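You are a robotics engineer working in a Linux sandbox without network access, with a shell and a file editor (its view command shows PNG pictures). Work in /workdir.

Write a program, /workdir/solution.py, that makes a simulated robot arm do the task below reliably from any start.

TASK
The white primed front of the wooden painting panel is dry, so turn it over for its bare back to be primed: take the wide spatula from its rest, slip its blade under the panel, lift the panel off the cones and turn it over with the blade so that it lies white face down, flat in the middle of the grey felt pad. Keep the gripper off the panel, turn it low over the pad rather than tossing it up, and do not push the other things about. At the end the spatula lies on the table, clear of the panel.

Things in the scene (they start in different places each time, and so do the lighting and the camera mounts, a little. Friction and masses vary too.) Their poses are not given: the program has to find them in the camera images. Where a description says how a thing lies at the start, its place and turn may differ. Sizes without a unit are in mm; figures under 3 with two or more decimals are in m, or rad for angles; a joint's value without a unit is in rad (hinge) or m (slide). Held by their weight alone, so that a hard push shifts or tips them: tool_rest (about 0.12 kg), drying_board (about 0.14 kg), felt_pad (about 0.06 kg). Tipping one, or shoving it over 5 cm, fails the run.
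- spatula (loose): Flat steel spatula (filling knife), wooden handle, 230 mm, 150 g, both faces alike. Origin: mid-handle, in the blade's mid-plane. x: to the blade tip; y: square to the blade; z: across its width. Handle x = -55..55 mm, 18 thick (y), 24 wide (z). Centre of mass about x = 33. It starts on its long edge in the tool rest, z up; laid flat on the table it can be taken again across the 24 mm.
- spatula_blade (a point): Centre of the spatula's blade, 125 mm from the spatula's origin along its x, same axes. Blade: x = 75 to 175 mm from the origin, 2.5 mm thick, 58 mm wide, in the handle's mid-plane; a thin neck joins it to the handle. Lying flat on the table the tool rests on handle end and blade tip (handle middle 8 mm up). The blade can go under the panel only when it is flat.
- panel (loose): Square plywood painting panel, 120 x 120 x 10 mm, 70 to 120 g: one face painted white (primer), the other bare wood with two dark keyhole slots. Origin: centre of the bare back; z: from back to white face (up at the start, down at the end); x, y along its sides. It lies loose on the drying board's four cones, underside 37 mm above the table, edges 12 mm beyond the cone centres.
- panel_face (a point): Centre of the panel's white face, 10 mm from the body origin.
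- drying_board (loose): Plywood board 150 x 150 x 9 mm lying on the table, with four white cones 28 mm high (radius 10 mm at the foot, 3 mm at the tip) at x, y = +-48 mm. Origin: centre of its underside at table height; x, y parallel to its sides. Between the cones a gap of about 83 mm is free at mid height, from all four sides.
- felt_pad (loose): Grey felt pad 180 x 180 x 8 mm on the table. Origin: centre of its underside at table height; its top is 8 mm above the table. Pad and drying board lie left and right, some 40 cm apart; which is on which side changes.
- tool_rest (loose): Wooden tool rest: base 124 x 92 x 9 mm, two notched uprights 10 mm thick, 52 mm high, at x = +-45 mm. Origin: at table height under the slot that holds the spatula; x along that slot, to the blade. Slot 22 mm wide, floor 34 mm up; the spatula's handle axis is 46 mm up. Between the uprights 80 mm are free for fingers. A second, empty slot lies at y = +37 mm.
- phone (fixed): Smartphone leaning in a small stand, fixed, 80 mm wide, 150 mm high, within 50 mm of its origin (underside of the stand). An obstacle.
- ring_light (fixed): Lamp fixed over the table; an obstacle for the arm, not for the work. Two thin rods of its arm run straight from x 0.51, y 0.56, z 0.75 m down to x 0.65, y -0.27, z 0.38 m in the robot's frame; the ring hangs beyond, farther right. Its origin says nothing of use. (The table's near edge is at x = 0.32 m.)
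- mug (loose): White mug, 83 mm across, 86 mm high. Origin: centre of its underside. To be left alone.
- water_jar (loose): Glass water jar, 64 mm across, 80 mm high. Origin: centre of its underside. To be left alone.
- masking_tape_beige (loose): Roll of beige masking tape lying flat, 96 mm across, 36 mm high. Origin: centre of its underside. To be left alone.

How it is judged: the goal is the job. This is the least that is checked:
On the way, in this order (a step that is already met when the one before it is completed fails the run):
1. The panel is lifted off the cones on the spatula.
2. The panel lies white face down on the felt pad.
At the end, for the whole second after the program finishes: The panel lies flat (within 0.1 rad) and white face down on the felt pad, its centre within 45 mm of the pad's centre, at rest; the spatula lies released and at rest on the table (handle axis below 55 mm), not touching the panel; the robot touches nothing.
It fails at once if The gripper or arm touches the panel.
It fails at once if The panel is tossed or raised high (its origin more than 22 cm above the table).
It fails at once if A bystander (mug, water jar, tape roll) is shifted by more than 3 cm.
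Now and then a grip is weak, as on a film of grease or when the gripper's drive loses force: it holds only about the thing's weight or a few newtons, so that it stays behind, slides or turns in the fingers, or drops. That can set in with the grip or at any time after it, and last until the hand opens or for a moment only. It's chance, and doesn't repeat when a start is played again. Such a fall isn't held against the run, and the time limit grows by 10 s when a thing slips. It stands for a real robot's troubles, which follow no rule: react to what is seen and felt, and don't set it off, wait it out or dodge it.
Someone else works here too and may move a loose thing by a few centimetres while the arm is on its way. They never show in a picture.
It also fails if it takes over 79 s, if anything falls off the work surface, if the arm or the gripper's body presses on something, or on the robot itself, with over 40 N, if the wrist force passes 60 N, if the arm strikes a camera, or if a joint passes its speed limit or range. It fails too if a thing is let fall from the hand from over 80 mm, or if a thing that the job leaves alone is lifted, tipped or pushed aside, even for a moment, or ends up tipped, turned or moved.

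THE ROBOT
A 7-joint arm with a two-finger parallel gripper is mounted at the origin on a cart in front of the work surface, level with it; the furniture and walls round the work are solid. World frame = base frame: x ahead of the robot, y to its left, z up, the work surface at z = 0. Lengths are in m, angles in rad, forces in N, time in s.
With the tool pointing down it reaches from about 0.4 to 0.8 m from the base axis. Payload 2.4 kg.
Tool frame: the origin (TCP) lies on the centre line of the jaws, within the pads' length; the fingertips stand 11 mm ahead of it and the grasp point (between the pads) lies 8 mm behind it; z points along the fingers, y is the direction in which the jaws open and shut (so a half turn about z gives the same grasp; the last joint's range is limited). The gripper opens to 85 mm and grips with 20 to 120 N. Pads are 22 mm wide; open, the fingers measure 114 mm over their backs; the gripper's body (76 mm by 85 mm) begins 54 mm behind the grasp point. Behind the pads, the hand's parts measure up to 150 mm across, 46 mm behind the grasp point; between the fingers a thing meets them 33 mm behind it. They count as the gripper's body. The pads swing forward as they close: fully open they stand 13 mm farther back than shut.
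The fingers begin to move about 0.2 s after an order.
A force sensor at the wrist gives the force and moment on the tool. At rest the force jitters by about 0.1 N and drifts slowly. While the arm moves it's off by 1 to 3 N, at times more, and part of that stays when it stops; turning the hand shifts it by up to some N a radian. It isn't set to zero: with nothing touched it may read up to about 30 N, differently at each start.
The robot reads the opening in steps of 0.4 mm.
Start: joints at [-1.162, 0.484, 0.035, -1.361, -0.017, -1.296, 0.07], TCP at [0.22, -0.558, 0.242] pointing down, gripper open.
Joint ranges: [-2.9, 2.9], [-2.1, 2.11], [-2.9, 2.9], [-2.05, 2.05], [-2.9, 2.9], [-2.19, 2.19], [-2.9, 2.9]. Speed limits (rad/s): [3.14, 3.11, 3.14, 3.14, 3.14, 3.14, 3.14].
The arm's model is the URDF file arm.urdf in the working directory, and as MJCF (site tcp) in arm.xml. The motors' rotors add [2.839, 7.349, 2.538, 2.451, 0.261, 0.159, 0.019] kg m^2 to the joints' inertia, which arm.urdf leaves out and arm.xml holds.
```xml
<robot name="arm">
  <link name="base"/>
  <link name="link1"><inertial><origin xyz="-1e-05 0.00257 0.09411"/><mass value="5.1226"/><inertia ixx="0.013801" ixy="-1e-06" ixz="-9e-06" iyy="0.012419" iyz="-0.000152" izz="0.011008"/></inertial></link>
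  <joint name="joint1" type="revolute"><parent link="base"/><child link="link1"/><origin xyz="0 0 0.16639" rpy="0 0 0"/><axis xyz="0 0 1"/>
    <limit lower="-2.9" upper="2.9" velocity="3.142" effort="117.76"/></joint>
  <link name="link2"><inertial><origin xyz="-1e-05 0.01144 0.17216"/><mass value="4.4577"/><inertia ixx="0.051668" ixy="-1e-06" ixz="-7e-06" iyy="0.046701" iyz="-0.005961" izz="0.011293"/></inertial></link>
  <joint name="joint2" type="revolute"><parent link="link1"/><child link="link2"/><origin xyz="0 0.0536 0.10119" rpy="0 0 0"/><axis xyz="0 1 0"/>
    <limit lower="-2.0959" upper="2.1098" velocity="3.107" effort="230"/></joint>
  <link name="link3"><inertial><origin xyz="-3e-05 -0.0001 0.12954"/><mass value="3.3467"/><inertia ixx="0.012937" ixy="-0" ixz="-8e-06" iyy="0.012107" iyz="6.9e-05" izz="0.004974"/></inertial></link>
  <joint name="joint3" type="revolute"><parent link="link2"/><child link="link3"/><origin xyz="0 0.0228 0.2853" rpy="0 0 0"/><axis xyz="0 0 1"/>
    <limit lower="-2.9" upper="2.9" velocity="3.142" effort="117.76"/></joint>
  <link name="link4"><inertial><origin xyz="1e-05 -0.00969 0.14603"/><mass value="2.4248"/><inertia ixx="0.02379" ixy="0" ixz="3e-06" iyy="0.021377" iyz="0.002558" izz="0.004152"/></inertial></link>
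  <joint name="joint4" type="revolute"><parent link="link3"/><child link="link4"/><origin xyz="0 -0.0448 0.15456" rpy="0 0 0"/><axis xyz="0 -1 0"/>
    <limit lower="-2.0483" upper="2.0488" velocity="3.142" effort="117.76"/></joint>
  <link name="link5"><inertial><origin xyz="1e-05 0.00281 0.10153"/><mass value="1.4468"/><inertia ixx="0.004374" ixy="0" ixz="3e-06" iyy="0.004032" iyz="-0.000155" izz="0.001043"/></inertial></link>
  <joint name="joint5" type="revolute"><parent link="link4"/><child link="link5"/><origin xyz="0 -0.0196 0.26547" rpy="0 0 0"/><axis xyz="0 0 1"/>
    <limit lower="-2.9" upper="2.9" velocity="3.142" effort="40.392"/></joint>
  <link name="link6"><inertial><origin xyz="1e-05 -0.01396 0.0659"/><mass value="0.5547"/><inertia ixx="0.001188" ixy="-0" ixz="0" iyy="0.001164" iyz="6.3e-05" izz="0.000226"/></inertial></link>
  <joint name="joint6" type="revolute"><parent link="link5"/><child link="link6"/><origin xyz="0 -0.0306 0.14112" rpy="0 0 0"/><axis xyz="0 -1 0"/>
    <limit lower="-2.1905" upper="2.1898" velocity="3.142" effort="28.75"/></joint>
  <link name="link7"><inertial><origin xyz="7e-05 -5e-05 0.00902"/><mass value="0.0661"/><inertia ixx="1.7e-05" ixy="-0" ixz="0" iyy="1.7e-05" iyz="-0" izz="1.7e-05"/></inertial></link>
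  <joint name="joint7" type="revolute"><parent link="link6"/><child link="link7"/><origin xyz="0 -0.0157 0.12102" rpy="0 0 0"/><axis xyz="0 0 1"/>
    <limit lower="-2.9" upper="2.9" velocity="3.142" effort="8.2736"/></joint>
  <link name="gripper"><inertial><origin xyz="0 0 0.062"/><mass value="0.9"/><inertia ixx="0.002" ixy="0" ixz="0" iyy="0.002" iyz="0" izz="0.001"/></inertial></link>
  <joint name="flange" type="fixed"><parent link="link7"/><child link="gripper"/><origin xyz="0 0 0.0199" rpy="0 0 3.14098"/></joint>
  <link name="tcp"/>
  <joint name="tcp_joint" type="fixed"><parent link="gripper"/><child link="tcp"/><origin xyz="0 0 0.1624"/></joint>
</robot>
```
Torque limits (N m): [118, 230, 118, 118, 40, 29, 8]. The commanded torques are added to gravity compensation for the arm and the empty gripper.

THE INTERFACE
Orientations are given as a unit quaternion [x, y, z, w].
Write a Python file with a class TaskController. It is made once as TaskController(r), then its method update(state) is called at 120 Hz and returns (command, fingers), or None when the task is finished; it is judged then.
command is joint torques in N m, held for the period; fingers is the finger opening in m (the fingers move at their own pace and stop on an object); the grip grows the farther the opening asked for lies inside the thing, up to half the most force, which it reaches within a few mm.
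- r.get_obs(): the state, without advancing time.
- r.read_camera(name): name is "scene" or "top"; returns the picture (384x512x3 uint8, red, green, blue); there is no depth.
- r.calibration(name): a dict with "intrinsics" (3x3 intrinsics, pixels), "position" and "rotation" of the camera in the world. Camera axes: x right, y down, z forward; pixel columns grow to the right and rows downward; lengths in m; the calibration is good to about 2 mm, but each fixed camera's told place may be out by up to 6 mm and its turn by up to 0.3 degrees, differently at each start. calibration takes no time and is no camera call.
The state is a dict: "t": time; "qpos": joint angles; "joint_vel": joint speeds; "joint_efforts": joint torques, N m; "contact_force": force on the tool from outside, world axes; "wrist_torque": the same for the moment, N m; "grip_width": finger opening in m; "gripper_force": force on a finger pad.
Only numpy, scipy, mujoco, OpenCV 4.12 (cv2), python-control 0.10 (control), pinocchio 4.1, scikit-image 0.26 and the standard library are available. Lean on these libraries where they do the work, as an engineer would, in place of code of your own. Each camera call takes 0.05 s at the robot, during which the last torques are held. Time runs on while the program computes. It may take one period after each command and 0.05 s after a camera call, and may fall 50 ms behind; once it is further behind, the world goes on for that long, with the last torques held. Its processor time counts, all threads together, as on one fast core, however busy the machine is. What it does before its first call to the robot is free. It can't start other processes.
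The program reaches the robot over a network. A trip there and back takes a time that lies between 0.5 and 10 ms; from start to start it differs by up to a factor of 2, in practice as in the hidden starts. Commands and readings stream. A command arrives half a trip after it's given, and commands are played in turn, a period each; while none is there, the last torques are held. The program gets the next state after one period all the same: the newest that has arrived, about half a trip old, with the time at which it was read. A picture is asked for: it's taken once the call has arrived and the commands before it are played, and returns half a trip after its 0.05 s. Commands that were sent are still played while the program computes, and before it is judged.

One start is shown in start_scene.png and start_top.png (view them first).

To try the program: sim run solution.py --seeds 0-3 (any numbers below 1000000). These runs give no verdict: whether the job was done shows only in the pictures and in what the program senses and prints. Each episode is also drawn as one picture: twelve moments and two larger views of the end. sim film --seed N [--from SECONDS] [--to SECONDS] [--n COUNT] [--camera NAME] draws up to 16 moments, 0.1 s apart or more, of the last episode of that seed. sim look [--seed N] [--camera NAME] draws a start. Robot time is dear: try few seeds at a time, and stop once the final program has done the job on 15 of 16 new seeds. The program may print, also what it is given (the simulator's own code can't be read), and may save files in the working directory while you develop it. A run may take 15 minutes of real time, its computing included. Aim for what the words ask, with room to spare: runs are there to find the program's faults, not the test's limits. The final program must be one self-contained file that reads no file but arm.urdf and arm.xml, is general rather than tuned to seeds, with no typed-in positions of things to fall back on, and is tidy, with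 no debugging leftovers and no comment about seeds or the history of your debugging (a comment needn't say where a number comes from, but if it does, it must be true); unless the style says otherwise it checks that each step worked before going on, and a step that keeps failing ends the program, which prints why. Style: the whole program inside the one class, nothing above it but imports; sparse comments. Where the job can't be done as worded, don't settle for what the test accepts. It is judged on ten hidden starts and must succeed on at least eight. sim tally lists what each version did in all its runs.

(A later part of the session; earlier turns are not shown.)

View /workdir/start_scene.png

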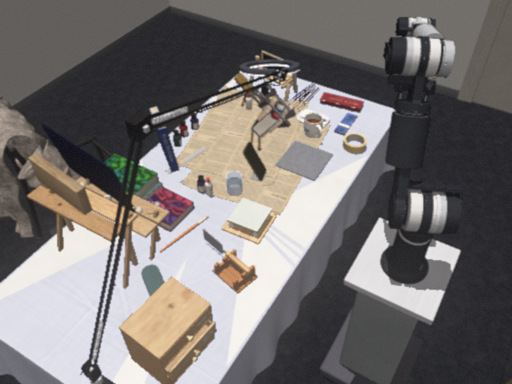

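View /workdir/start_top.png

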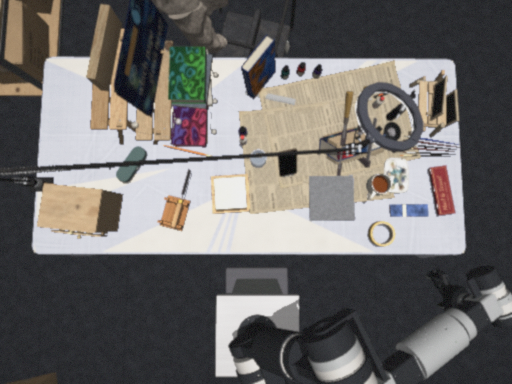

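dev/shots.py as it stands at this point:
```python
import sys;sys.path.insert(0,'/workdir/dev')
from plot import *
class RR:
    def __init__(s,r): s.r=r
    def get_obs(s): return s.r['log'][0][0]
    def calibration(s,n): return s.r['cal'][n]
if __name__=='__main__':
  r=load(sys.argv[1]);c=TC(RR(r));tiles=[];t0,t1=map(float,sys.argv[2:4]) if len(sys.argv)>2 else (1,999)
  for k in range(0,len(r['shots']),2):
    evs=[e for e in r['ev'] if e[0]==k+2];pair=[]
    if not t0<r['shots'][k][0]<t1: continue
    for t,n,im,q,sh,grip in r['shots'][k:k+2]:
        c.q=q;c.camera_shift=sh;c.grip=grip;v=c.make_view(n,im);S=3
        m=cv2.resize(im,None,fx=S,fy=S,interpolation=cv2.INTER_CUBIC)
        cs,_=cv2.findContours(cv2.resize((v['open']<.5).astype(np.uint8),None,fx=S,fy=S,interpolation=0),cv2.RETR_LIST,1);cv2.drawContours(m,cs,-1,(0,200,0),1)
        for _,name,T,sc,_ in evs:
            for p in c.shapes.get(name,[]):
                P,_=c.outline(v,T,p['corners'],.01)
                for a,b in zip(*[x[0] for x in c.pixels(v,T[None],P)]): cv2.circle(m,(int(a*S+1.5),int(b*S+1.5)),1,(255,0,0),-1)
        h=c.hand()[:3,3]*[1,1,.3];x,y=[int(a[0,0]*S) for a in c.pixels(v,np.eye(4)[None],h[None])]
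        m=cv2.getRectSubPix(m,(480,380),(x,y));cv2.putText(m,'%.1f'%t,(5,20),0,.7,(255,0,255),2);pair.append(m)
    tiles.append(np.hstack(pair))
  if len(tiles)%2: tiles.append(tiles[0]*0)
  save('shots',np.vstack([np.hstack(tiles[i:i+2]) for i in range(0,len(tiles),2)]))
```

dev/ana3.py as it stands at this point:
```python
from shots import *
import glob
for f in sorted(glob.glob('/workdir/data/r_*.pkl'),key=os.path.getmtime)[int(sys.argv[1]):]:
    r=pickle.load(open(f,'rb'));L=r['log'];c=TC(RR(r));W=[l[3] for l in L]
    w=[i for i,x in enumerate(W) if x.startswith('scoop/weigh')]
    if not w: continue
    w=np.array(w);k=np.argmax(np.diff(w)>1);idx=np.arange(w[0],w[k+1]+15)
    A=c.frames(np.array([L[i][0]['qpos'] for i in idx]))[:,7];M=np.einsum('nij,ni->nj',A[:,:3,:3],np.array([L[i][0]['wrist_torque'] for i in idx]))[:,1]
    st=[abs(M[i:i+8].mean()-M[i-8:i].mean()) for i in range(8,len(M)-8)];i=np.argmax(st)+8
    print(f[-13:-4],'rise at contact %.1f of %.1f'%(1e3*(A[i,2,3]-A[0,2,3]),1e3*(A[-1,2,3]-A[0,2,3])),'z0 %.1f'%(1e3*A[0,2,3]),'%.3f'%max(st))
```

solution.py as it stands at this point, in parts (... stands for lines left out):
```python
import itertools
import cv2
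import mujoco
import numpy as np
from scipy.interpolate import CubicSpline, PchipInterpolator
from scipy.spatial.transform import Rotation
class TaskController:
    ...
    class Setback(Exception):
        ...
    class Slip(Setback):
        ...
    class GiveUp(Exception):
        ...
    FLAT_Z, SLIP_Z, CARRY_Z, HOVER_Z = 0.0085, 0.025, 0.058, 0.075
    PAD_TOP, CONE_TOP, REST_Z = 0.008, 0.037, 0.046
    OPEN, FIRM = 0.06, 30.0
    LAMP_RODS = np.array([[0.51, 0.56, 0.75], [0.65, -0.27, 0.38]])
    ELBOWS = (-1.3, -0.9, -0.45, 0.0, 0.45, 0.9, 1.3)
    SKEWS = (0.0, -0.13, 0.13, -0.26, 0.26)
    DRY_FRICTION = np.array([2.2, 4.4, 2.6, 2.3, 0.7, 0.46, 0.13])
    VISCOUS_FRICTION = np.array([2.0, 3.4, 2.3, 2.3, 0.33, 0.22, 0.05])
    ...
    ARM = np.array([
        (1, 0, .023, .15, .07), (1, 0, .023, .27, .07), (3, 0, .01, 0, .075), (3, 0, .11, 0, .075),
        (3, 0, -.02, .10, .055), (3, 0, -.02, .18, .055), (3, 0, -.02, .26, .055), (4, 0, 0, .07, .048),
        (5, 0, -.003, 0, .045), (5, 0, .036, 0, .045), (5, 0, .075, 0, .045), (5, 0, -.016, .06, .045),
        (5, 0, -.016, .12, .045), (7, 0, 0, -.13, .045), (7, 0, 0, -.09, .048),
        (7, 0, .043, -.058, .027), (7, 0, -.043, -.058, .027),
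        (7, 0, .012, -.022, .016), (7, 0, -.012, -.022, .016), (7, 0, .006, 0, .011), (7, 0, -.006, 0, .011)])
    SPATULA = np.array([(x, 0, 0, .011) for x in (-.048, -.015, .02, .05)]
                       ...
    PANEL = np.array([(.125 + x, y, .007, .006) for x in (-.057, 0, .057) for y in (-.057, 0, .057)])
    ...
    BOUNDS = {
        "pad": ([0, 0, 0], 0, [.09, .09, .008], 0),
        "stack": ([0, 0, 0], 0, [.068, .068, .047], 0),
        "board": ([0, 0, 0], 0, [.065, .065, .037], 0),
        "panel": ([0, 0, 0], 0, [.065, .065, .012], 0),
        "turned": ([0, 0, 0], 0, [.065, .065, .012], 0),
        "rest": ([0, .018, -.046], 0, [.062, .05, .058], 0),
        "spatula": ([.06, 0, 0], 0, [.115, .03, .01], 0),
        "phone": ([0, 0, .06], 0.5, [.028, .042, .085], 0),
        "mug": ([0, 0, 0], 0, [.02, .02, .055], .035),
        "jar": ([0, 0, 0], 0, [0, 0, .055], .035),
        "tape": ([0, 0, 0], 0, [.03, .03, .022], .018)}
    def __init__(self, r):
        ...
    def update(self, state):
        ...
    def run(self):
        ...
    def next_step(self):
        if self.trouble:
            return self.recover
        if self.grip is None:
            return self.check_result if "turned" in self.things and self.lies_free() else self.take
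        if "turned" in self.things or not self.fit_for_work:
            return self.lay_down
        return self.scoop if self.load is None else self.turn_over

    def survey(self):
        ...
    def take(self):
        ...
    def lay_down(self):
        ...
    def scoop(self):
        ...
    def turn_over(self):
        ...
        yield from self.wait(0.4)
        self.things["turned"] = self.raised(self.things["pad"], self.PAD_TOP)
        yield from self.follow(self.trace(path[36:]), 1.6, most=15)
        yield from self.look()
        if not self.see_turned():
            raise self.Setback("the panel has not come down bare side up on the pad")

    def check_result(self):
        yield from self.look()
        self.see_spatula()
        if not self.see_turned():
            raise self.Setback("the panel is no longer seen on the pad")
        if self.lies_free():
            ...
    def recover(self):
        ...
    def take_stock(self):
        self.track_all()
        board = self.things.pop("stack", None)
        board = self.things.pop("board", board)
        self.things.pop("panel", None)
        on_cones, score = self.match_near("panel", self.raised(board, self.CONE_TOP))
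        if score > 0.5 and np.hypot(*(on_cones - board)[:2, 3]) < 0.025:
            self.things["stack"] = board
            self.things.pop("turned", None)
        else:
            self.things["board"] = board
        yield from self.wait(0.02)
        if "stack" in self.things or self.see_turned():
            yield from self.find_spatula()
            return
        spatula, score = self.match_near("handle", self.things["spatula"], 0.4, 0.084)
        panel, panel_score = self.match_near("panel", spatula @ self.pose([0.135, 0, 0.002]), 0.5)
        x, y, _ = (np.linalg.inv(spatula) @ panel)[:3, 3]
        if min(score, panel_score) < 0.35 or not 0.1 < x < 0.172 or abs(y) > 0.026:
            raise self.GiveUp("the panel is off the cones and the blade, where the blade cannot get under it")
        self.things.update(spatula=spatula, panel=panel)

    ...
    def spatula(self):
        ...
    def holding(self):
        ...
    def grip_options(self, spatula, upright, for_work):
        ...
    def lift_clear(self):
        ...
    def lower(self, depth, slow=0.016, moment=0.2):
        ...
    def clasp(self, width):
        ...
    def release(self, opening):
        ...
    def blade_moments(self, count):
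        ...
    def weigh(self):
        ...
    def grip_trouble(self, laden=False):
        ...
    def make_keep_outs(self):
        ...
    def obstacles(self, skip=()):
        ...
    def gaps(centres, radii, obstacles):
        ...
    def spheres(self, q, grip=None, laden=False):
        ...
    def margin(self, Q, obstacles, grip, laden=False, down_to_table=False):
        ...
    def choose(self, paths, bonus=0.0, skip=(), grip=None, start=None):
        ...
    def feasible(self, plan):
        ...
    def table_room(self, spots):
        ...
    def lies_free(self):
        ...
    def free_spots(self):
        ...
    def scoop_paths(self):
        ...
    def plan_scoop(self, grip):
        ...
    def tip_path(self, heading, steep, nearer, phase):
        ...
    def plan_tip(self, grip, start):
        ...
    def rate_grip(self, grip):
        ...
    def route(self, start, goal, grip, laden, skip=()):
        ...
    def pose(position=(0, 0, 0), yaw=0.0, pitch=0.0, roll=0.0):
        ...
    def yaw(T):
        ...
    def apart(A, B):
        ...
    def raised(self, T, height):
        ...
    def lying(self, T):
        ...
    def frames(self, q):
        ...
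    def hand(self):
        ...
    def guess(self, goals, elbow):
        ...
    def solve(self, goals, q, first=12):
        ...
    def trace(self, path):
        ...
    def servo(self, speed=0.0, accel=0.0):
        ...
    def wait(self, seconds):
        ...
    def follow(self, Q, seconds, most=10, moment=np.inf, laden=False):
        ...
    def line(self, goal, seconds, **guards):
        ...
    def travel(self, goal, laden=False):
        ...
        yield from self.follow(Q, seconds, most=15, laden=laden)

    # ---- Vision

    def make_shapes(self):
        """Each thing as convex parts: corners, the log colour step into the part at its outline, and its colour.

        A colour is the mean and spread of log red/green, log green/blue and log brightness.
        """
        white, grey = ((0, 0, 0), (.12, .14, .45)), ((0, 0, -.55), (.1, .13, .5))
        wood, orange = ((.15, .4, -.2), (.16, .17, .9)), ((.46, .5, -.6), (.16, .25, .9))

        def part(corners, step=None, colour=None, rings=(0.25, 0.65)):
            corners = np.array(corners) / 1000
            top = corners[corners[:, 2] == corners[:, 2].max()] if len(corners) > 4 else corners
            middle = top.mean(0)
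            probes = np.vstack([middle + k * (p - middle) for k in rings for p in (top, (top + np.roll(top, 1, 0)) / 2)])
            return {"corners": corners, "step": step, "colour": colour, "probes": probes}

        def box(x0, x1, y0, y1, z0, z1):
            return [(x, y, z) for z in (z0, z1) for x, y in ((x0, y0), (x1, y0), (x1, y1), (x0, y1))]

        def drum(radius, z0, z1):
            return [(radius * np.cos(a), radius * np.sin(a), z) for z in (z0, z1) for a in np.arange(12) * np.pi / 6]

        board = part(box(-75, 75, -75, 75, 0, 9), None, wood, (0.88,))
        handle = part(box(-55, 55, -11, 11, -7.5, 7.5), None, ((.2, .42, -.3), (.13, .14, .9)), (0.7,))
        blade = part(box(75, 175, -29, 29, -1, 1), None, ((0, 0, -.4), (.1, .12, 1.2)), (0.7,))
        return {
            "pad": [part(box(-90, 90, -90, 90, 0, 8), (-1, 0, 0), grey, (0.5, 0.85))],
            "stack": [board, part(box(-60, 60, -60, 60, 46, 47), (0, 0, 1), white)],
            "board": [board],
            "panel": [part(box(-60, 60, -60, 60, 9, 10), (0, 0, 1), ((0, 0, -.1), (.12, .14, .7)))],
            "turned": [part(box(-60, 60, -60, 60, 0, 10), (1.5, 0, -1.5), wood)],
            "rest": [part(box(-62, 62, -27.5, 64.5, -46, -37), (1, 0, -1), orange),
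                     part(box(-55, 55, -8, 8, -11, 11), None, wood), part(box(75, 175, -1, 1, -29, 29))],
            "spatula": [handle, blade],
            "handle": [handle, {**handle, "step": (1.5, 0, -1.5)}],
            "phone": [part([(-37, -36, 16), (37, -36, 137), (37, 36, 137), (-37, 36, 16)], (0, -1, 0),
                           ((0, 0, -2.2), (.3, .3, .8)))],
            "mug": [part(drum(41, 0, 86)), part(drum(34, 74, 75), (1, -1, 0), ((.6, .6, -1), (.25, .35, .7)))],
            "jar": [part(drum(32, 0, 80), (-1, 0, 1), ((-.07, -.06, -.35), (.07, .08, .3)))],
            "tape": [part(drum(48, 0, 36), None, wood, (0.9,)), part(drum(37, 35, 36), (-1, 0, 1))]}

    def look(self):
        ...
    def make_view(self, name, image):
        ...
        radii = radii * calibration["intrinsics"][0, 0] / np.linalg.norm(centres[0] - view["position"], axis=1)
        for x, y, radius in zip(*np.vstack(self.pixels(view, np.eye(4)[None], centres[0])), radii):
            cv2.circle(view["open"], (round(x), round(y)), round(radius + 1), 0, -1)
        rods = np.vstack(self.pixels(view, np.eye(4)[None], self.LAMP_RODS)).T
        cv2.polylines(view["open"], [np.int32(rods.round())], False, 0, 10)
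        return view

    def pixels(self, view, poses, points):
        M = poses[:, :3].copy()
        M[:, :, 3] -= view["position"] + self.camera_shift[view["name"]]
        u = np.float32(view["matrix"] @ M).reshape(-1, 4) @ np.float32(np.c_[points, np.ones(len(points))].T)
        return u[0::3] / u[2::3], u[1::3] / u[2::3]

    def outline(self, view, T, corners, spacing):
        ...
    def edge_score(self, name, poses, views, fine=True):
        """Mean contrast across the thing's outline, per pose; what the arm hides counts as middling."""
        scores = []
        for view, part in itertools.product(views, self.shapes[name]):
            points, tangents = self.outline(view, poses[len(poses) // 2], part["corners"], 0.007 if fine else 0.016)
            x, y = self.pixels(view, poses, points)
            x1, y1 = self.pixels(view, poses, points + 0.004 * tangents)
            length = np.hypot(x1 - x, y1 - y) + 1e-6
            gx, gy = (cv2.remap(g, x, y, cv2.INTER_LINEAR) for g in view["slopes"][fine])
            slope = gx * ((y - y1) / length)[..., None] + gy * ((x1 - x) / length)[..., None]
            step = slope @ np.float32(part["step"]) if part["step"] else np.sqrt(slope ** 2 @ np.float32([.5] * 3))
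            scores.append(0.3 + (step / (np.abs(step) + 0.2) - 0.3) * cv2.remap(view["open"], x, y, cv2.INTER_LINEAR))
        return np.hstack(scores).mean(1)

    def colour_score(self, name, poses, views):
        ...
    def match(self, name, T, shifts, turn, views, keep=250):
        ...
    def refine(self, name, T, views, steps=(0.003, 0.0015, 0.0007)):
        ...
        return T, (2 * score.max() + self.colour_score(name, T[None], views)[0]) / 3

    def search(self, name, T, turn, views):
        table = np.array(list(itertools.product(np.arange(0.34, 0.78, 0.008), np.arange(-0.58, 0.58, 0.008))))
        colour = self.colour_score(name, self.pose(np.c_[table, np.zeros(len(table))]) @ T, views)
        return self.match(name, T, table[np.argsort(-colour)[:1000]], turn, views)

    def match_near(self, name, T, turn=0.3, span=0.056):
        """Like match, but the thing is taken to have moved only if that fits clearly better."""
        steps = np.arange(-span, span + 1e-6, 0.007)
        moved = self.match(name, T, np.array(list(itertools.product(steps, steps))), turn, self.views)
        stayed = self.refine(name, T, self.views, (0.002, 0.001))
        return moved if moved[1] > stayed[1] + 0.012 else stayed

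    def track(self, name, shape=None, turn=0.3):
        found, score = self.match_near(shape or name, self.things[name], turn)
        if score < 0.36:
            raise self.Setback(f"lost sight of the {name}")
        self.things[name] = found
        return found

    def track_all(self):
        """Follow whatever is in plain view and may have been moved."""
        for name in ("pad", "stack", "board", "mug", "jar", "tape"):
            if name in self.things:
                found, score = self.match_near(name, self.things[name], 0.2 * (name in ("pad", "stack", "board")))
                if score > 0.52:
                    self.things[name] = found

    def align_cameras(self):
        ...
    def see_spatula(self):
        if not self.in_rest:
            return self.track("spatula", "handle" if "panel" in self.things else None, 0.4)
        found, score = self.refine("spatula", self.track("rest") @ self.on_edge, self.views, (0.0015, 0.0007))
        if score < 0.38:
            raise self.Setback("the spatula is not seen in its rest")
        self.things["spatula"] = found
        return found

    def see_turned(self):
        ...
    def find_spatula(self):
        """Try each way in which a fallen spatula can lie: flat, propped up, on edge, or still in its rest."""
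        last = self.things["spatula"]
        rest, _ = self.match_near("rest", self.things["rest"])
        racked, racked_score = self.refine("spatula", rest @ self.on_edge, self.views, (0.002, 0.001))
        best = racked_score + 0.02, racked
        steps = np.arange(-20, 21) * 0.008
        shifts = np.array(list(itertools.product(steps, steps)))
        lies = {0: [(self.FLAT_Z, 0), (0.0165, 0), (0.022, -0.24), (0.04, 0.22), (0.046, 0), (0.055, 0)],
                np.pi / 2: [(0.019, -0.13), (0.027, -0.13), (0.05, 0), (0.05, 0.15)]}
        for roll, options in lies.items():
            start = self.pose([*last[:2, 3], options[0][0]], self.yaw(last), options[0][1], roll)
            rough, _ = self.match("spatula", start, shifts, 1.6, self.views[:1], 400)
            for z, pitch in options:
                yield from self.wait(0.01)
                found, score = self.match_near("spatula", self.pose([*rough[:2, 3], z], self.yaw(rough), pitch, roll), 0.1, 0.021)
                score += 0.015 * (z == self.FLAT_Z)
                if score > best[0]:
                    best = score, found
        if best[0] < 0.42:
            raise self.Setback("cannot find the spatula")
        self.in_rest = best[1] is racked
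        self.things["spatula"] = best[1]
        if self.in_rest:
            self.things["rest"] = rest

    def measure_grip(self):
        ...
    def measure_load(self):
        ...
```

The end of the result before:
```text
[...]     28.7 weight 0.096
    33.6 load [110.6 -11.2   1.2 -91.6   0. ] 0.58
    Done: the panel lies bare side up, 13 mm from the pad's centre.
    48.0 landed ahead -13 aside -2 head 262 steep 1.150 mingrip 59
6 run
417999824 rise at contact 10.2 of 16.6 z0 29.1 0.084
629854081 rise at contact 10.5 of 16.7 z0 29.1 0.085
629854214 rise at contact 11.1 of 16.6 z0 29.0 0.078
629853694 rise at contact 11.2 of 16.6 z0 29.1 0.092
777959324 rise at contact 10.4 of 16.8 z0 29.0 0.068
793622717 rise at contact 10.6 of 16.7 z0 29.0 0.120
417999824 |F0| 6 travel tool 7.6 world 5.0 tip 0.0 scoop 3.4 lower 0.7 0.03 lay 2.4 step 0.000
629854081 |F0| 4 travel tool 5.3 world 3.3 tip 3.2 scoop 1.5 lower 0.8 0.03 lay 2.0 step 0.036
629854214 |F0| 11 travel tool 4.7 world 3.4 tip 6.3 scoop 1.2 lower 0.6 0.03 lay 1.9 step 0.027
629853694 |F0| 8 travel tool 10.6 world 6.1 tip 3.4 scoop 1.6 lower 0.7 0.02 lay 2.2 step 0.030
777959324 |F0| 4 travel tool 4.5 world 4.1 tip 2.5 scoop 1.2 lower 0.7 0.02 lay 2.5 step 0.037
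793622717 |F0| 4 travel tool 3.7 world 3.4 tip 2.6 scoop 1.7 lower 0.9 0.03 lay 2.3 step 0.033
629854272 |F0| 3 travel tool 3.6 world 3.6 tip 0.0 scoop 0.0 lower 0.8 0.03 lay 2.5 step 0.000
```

```bash
cd /workdir/dev; python shots.py 629854272 22 30; cp ../pics/shots.png ../pics/shots0.png; python -c "
from shots import *
r=load(417999824)
s=[x for x in r['shots'] if 31<x[0]<33][:2]
save('z0',np.hstack([cv2.resize(s[0][2][160:250,240:340],None,fx=8,fy=8,interpolation=2),cv2.resize(s[1][2][135:225,240:340],None,fx=8,fy=8,interpolation=2)]))"
```

View /workdir/pics/shots0.png

View /workdir/pics/z0.png

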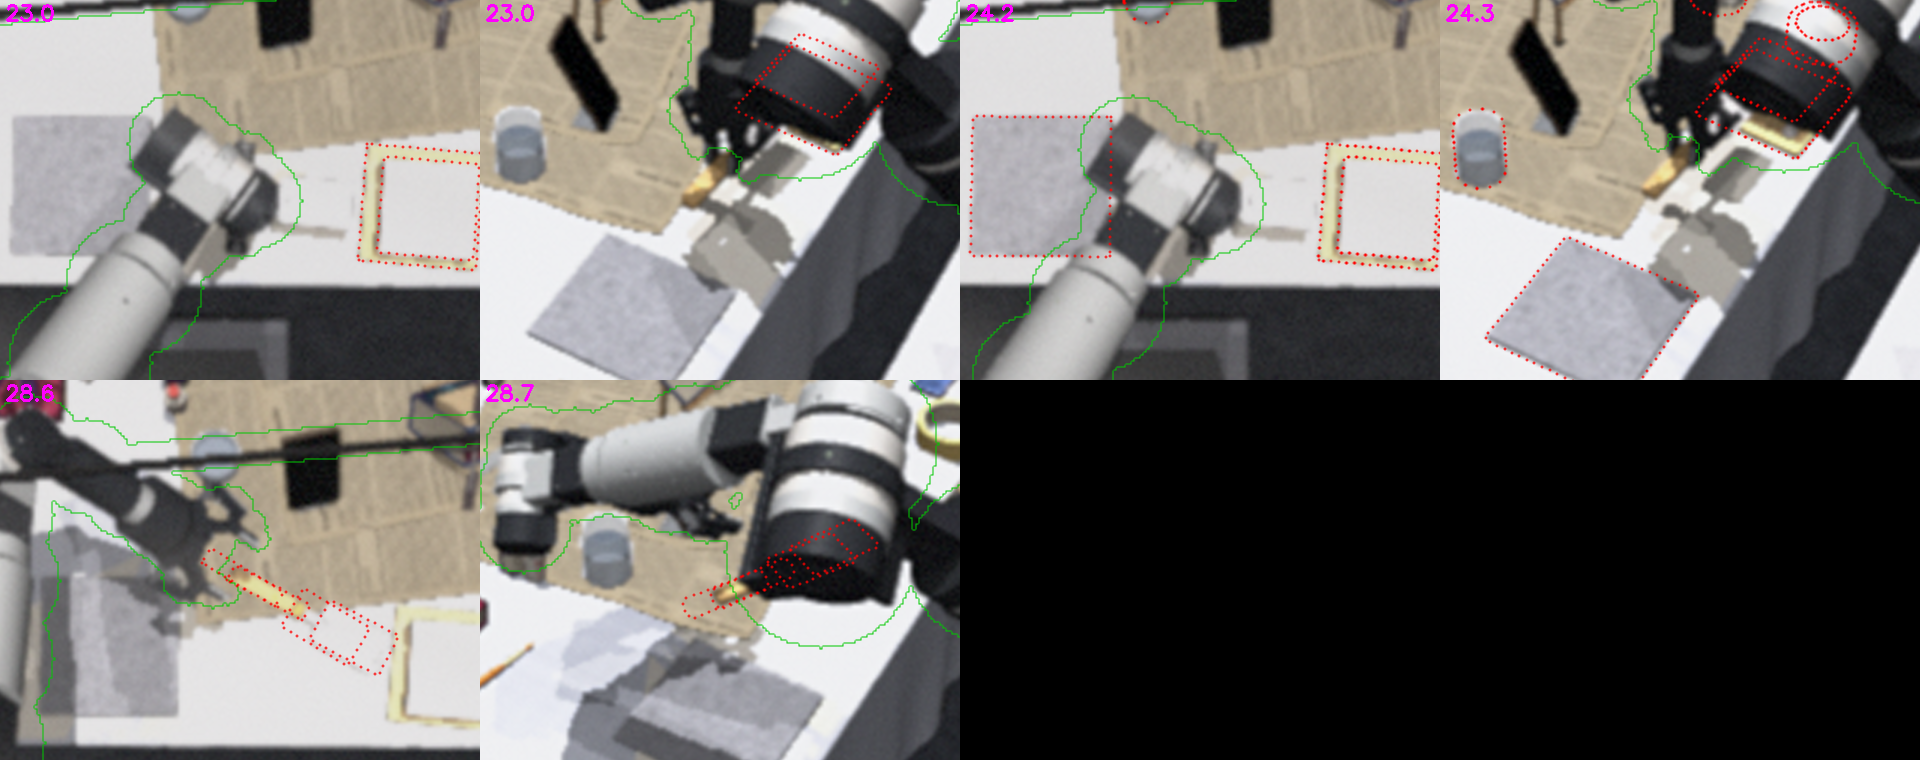

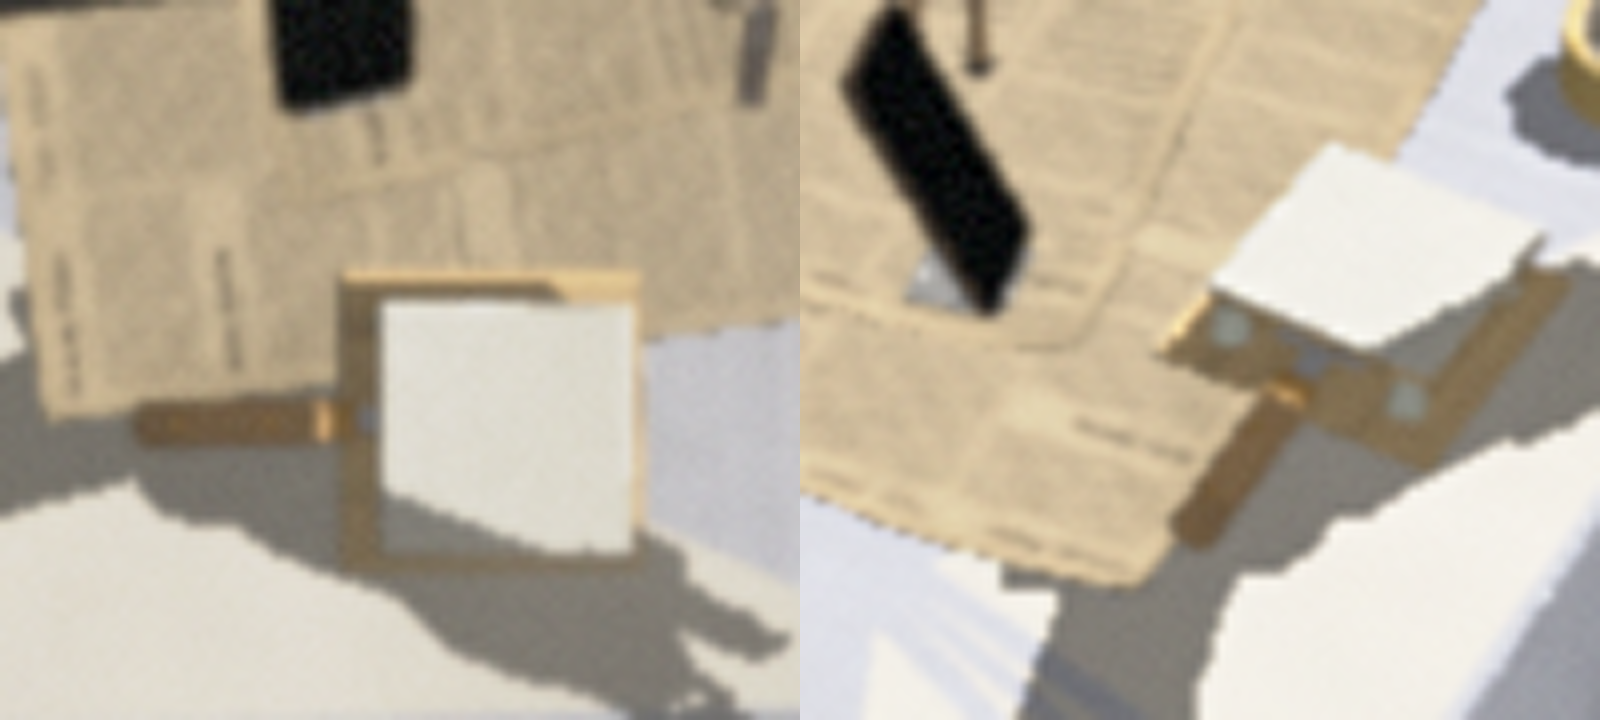

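```bash
cd /workdir; python - <<'E'
s=open('solution.py').read()
def rep(a,b,n=1):
    global s
    assert s.count(a)==n,a
    s=s.replace(a,b)
def block(a,b,new):
    global s
    i=s.index(a);j=s.index(b,i);s=s[:i]+new+s[j:]
rep('''"colour": colour, "probes": probes}''','''"colour": colour, "probes": probes, "floor": floor}''')
rep("rings=(0.25, 0.65)):","rings=(0.25, 0.65), floor=-1):")
rep("((0, 0, -.4), (.1, .12, 1.2)), (0.7,))","((0, 0, -.4), (.1, .12, 1.2)), (0.7,), 0.25)")
rep('''        A colour is the mean and spread of log red/green, log green/blue and log brightness.
''','''        A colour is the mean and spread of log red/green, log green/blue and log brightness.
        The blade's edges have a floor under their score, as bright steel can vanish against the cloth.
''')
rep('''            "spatula": [handle, blade],
            "handle": [handle, {**handle, "step": (1.5, 0, -1.5)}],
''','''            "racked": [handle, blade],
            "spatula": [handle, {**handle, "step": (1.5, 0, -1.5)}, blade],
''')
rep('''            scores.append(0.3 + (step / (np.abs(step) + 0.2) - 0.3) * cv2''','''            contrast = np.maximum(step / (np.abs(step) + 0.2), part["floor"])
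            scores.append(0.3 + (contrast - 0.3) * cv2''')
rep('''    def pixels(self''','''    def views_at(self, z):
        """The views for seeking the spatula at this height, without the wooden things that stand higher."""
        views = [{**view, "open": view["open"].copy()} for view in self.views]
        for view, name in itertools.product(views, ("stack", "board", "turned", "rest")):
            if name in self.things and z < (0.012 if name == "turned" else 0.035):
                for part in self.shapes[name][:2]:
                    corners = np.vstack(self.pixels(view, self.things[name][None], part["corners"])).T
                    cv2.fillConvexPoly(view["open"], cv2.convexHull(np.int32(corners.round()).copy()), 0)
        return views

    def pixels(self''')
block("    def match_near","    def track_all",'''    def match_near(self, name, T, turn=0.3, span=0.056):
        """Like match, but the thing is taken to have moved only if that fits clearly better."""
        views = self.views_at(T[2, 3]) if name == "spatula" else self.views
        steps = np.arange(-span, span + 1e-6, 0.007)
        moved = self.match(name, T, np.array(list(itertools.product(steps, steps))), turn, views)
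        stayed = self.refine(name, T, views, (0.002, 0.001))
        return moved if moved[1] > stayed[1] + 0.012 else stayed

    def track(self, name, turn=0.3):
        found, score = self.match_near(name, self.things[name], turn)
        if score < 0.36:
            raise self.Setback(f"lost sight of the {name}")
        self.things[name] = found
        return found

''')
rep('''self.track("spatula", "handle" if "panel" in self.things else None, 0.4)''','''self.track("spatula", 0.4)''')
rep('''self.match_near("handle",''','''self.match_near("spatula",''')
rep('''self.refine("spatula", self.track("rest")''','''self.refine("racked", self.track("rest")''')
rep('''self.refine("spatula", rest @ self.on_edge''','''self.refine("racked", rest @ self.on_edge''')
block('''        for roll, options in lies.items():''','''        if best[0] < 0.42''','''        for roll, options in lies.items():
            for z, pitch in options:
                yield from self.wait(0.01)
                start = self.pose([*last[:2, 3], z], self.yaw(last), pitch, roll)
                if z in (options[0][0], options[-2][0]):
                    rough, _ = self.match("spatula", start, shifts, 1.6, self.views_at(z)[:1], 400)
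                start = self.pose([*rough[:2, 3], z], self.yaw(rough), pitch, roll)
                found, score = self.match_near("spatula", start, 0.1, 0.021)
                score += 0.015 * (z == self.FLAT_Z)
                if score > best[0]:
                    best = score, found
''')
open('solution.py','w').write(s)
E
cat > dev/reg.py <<'E'
from shots import *
import glob,itertools
class C(TC):
    def wait(s,x): return iter(())
    def look(s): return iter(())
def setv(c,r,k):
    c.views=[]
    for _,n,im,q,sh,grip in r['shots'][k:k+2]: c.q=q;c.grip=grip;c.views.append(c.make_view(n,im))
def runs():
  for f in sorted(glob.glob('/workdir/data/r_*.pkl'),key=os.path.getmtime)[2:]:
    r=pickle.load(open(f,'rb'));c=C(RR(r));setv(c,r,0);list(c.survey());L=r['log'];t=np.array([l[0]['t'] for l in L])
    yield f[-13:-4],r,c,[(k,L[min(np.searchsorted(t,r['shots'][k][0])+1,len(L)-1)][3].split('/')[0],r['shots'][k][0]) for k in range(0,len(r['shots'])-1,2)]
def table(c,name):
    turns=np.arange(-24,25)*.05
    slides=np.array(list(itertools.product(np.arange(-2,3)*.005,np.arange(-3,4)*.003,(0,.007))));held=np.linalg.inv(c.grip)
    return np.array([c.edge_score(name,c.hand()@c.pose(slides,0,t)@held,c.views).max() for t in turns])
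if __name__=='__main__':
  if sys.argv[1]=='grip':
    out=[]
    for id,r,c,looks in runs():
        for k,w,t in looks:
            if r['shots'][k][5] is None or w not in('scoop','lay_down'): continue
            setv(c,r,k)
            if abs(c.spatula()[2,0])>.1 or c.spatula()[2,3]<.04: continue
            up=abs(c.grip[2,1])>.5
            S=table(c,'racked' if up else 'spatula');nom=S[23:26].max();far=np.r_[S[:21],S[28:]].max()
            out.append((up,nom,far,S.max()-nom,nom-S[[18,19,29,30]].max()))
            if S.max()-nom>.015: print(id,w,'%.1f'%t,up,'nom %.2f best %.2f at %.2f'%(nom,S.max(),(S.argmax()-24)*.05))
    out=np.array(out,float)
    for u in(0,1): o=out[out[:,0]==u];print(u,len(o));print(np.percentile(o[:,1:],[0,10,50,90,100],axis=0).T)
  else:
    rng=np.random.default_rng(0);E=[]
    for id,r,c,looks in runs():
        for k,w,t in looks:
            ev=[e for e in r['ev'] if e[0]==k+2 and e[1] in('spatula','handle') and e[2][2,3]<.01]
            if not ev or w not in('take','recover','check_result') or (w=='take' and r['shots'][k][3][0]<-1.1): continue
            setv(c,r,k);c.track_all();T=max(ev,key=lambda e:e[3])[2];T=c.lying(T);c.in_rest=False
            if w=='check_result': c.things['board']=c.things.pop('stack',c.things.get('board'));c.see_turned()
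            if w=='recover':
                L=[l for l in r['log'] if l[0]['t']<t and l[0]['grip_width']<.03 and l[0]['grip_width']>.012];g=[s[5] for s in r['shots'] if s[0]<t and s[5] is not None]
                c.things['spatula']=c.lying(c.frames(L[-1][1][None])[0,7]@np.linalg.inv(g[-1])) if g else c.things['rest']
                t0=time.time()
                try: list(c.take_stock());print(id,'%.1f'%t,'stock',xy(c,c.things['spatula']),'z %.3f roll %.0f'%(c.things['spatula'][2,3],abs(c.things['spatula'][2,1])),'was',xy(c,T),[n for n in c.things if n in('stack','panel','turned')],c.in_rest,'%.1fs'%(time.time()-t0))
                except Exception as e: print(id,t,repr(e))
                continue
            for _ in range(2):
                F,sc=c.match_near('spatula',c.pose([*rng.uniform(-.03,.03,2),0])@T@c.pose(yaw=rng.uniform(-.25,.25)),.4);d=np.linalg.inv(T)@F;E.append((d[0,3],d[1,3],c.yaw(d),sc))
                if c.apart(F,T)>.012: print(id,w,'%.1f'%t,xy(c,d),'%.2f'%sc)
    print(len(E));print(np.percentile(E,[0,5,50,95,100],axis=0).T)
E
cd dev; export OMP_NUM_THREADS=1; python reg.py grip > g.txt & python reg.py flat; wait; cat g.txt
```

```text
496705302 39.3 stock [ 0.494 -0.04  -1.681] z 0.009 roll 0 was [ 0.494 -0.041 -1.669] ['panel'] False 0.5s
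496705302 take 41.6 [ 0.01  -0.005 -0.145] 0.47
496705302 take 41.6 [ 0.01  -0.006 -0.146] 0.47
833929411 15.8 stock [ 0.425  0.116 -0.705] z 0.009 roll 0 was [ 0.426  0.115 -0.713] ['stack'] False 2.1s
833929411 19.0 stock [ 0.425  0.116 -0.705] z 0.009 roll 0 was [ 0.426  0.115 -0.713] ['stack'] False 2.2s
833929411 22.1 stock [ 0.425  0.116 -0.705] z 0.009 roll 0 was [ 0.425  0.116 -0.713] ['stack'] False 2.1s
833929411 25.3 stock [ 0.425  0.116 -0.705] z 0.009 roll 0 was [ 0.425  0.116 -0.713] ['stack'] False 2.4s
954787437 32.3 stock [ 0.543 -0.046 -1.794] z 0.009 roll 0 was [ 0.543 -0.046 -1.79 ] ['stack'] False 2.2s
954787437 take 35.0 [0.014 0.001 0.01 ] 0.47
954787437 take 35.0 [ 0.014 -0.     0.011] 0.47
254239618 39.9 stock [ 0.526 -0.02   2.978] z 0.009 roll 0 was [ 0.525 -0.021  2.987] ['panel'] False 0.5s
254239618 take 42.5 [ 0.004 -0.001 -0.199] 0.46
477292944 13.9 stock [ 0.51   0.361 -0.554] z 0.046 roll 1 was [ 0.504  0.357 -0.672] ['stack'] True 1.8s
826736111 15.3 stock [ 0.41   0.113 -0.739] z 0.009 roll 0 was [ 0.411  0.112 -0.753] ['stack'] False 1.5s
/r_835716 22.6 stock [0.512 0.325 1.082] z 0.022 roll 0 was [0.512 0.326 1.194] ['stack'] False 1.3s
705695797 15.4 stock [ 0.446  0.052 -0.339] z 0.009 roll 0 was [ 0.447  0.052 -0.339] ['stack'] False 2.1s
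835734258 46.1 stock [ 0.505 -0.024 -2.113] z 0.009 roll 0 was [ 0.505 -0.023 -2.132] ['turned'] False 1.5s
417999824 31.9 stock [ 0.462 -0.077 -1.543] z 0.009 roll 0 was [ 0.475 -0.131 -3.118] ['stack'] False 1.5s
417999824 34.9 stock [ 0.462 -0.076 -1.541] z 0.009 roll 0 was [ 0.462 -0.08   1.61 ] ['stack'] False 1.2s
417999824 take 38.9 [-0.02  -0.007  0.34 ] 0.46
417999824 take 38.9 [-0.021 -0.007  0.3  ] 0.46
417999824 take 48.0 [-0.028  0.    -0.005] 0.49
417999824 take 48.0 [-0.029  0.001 -0.002] 0.49
417999824 take 51.7 [-0.015  0.001 -0.013] 0.50
417999824 take 51.7 [-0.014  0.001 -0.008] 0.50
417999824 65.0 GiveUp('the panel is off the cones and the blade, where the blade cannot get under it')
629853694 take 32.6 [ 0.014 -0.003 -0.048] 0.45
629854272 64.2 stock [ 0.48  -0.045 -1.948] z 0.009 roll 0 was [ 0.48  -0.047 -1.938] ['stack'] False 1.5s
210
[[-0.029 -0.006 -0.     0.003  0.014]
 [-0.007 -0.002 -0.     0.001  0.003]
 [-0.199 -0.044  0.002  0.053  0.34 ]
 [ 0.416  0.457  0.536  0.604  0.639]]
376945570 lay_down 39.9 False nom 0.40 best 0.43 at 0.80
376842964 lay_down 38.5 False nom 0.39 best 0.42 at 0.55
477292944 scoop 37.3 False nom 0.39 best 0.40 at 0.90
448152362 scoop 24.2 False nom 0.40 best 0.43 at 0.95
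/r_835716 lay_down 15.4 True nom 0.48 best 0.50 at -0.80
705695797 scoop 26.1 False nom 0.40 best 0.42 at 0.85
417999824 lay_down 43.3 False nom 0.32 best 0.36 at 0.35
0 61
[[ 0.312  0.384  0.412  0.453  0.486]
 [ 0.309  0.368  0.408  0.429  0.457]
 [ 0.     0.     0.     0.014  0.041]
 [-0.038  0.004  0.023  0.052  0.073]]
1 28
[[0.479 0.525 0.586 0.621 0.634]
 [0.462 0.478 0.505 0.539 0.544]
 [0.    0.    0.    0.    0.016]
 [0.004 0.038 0.079 0.112 0.122]]
```

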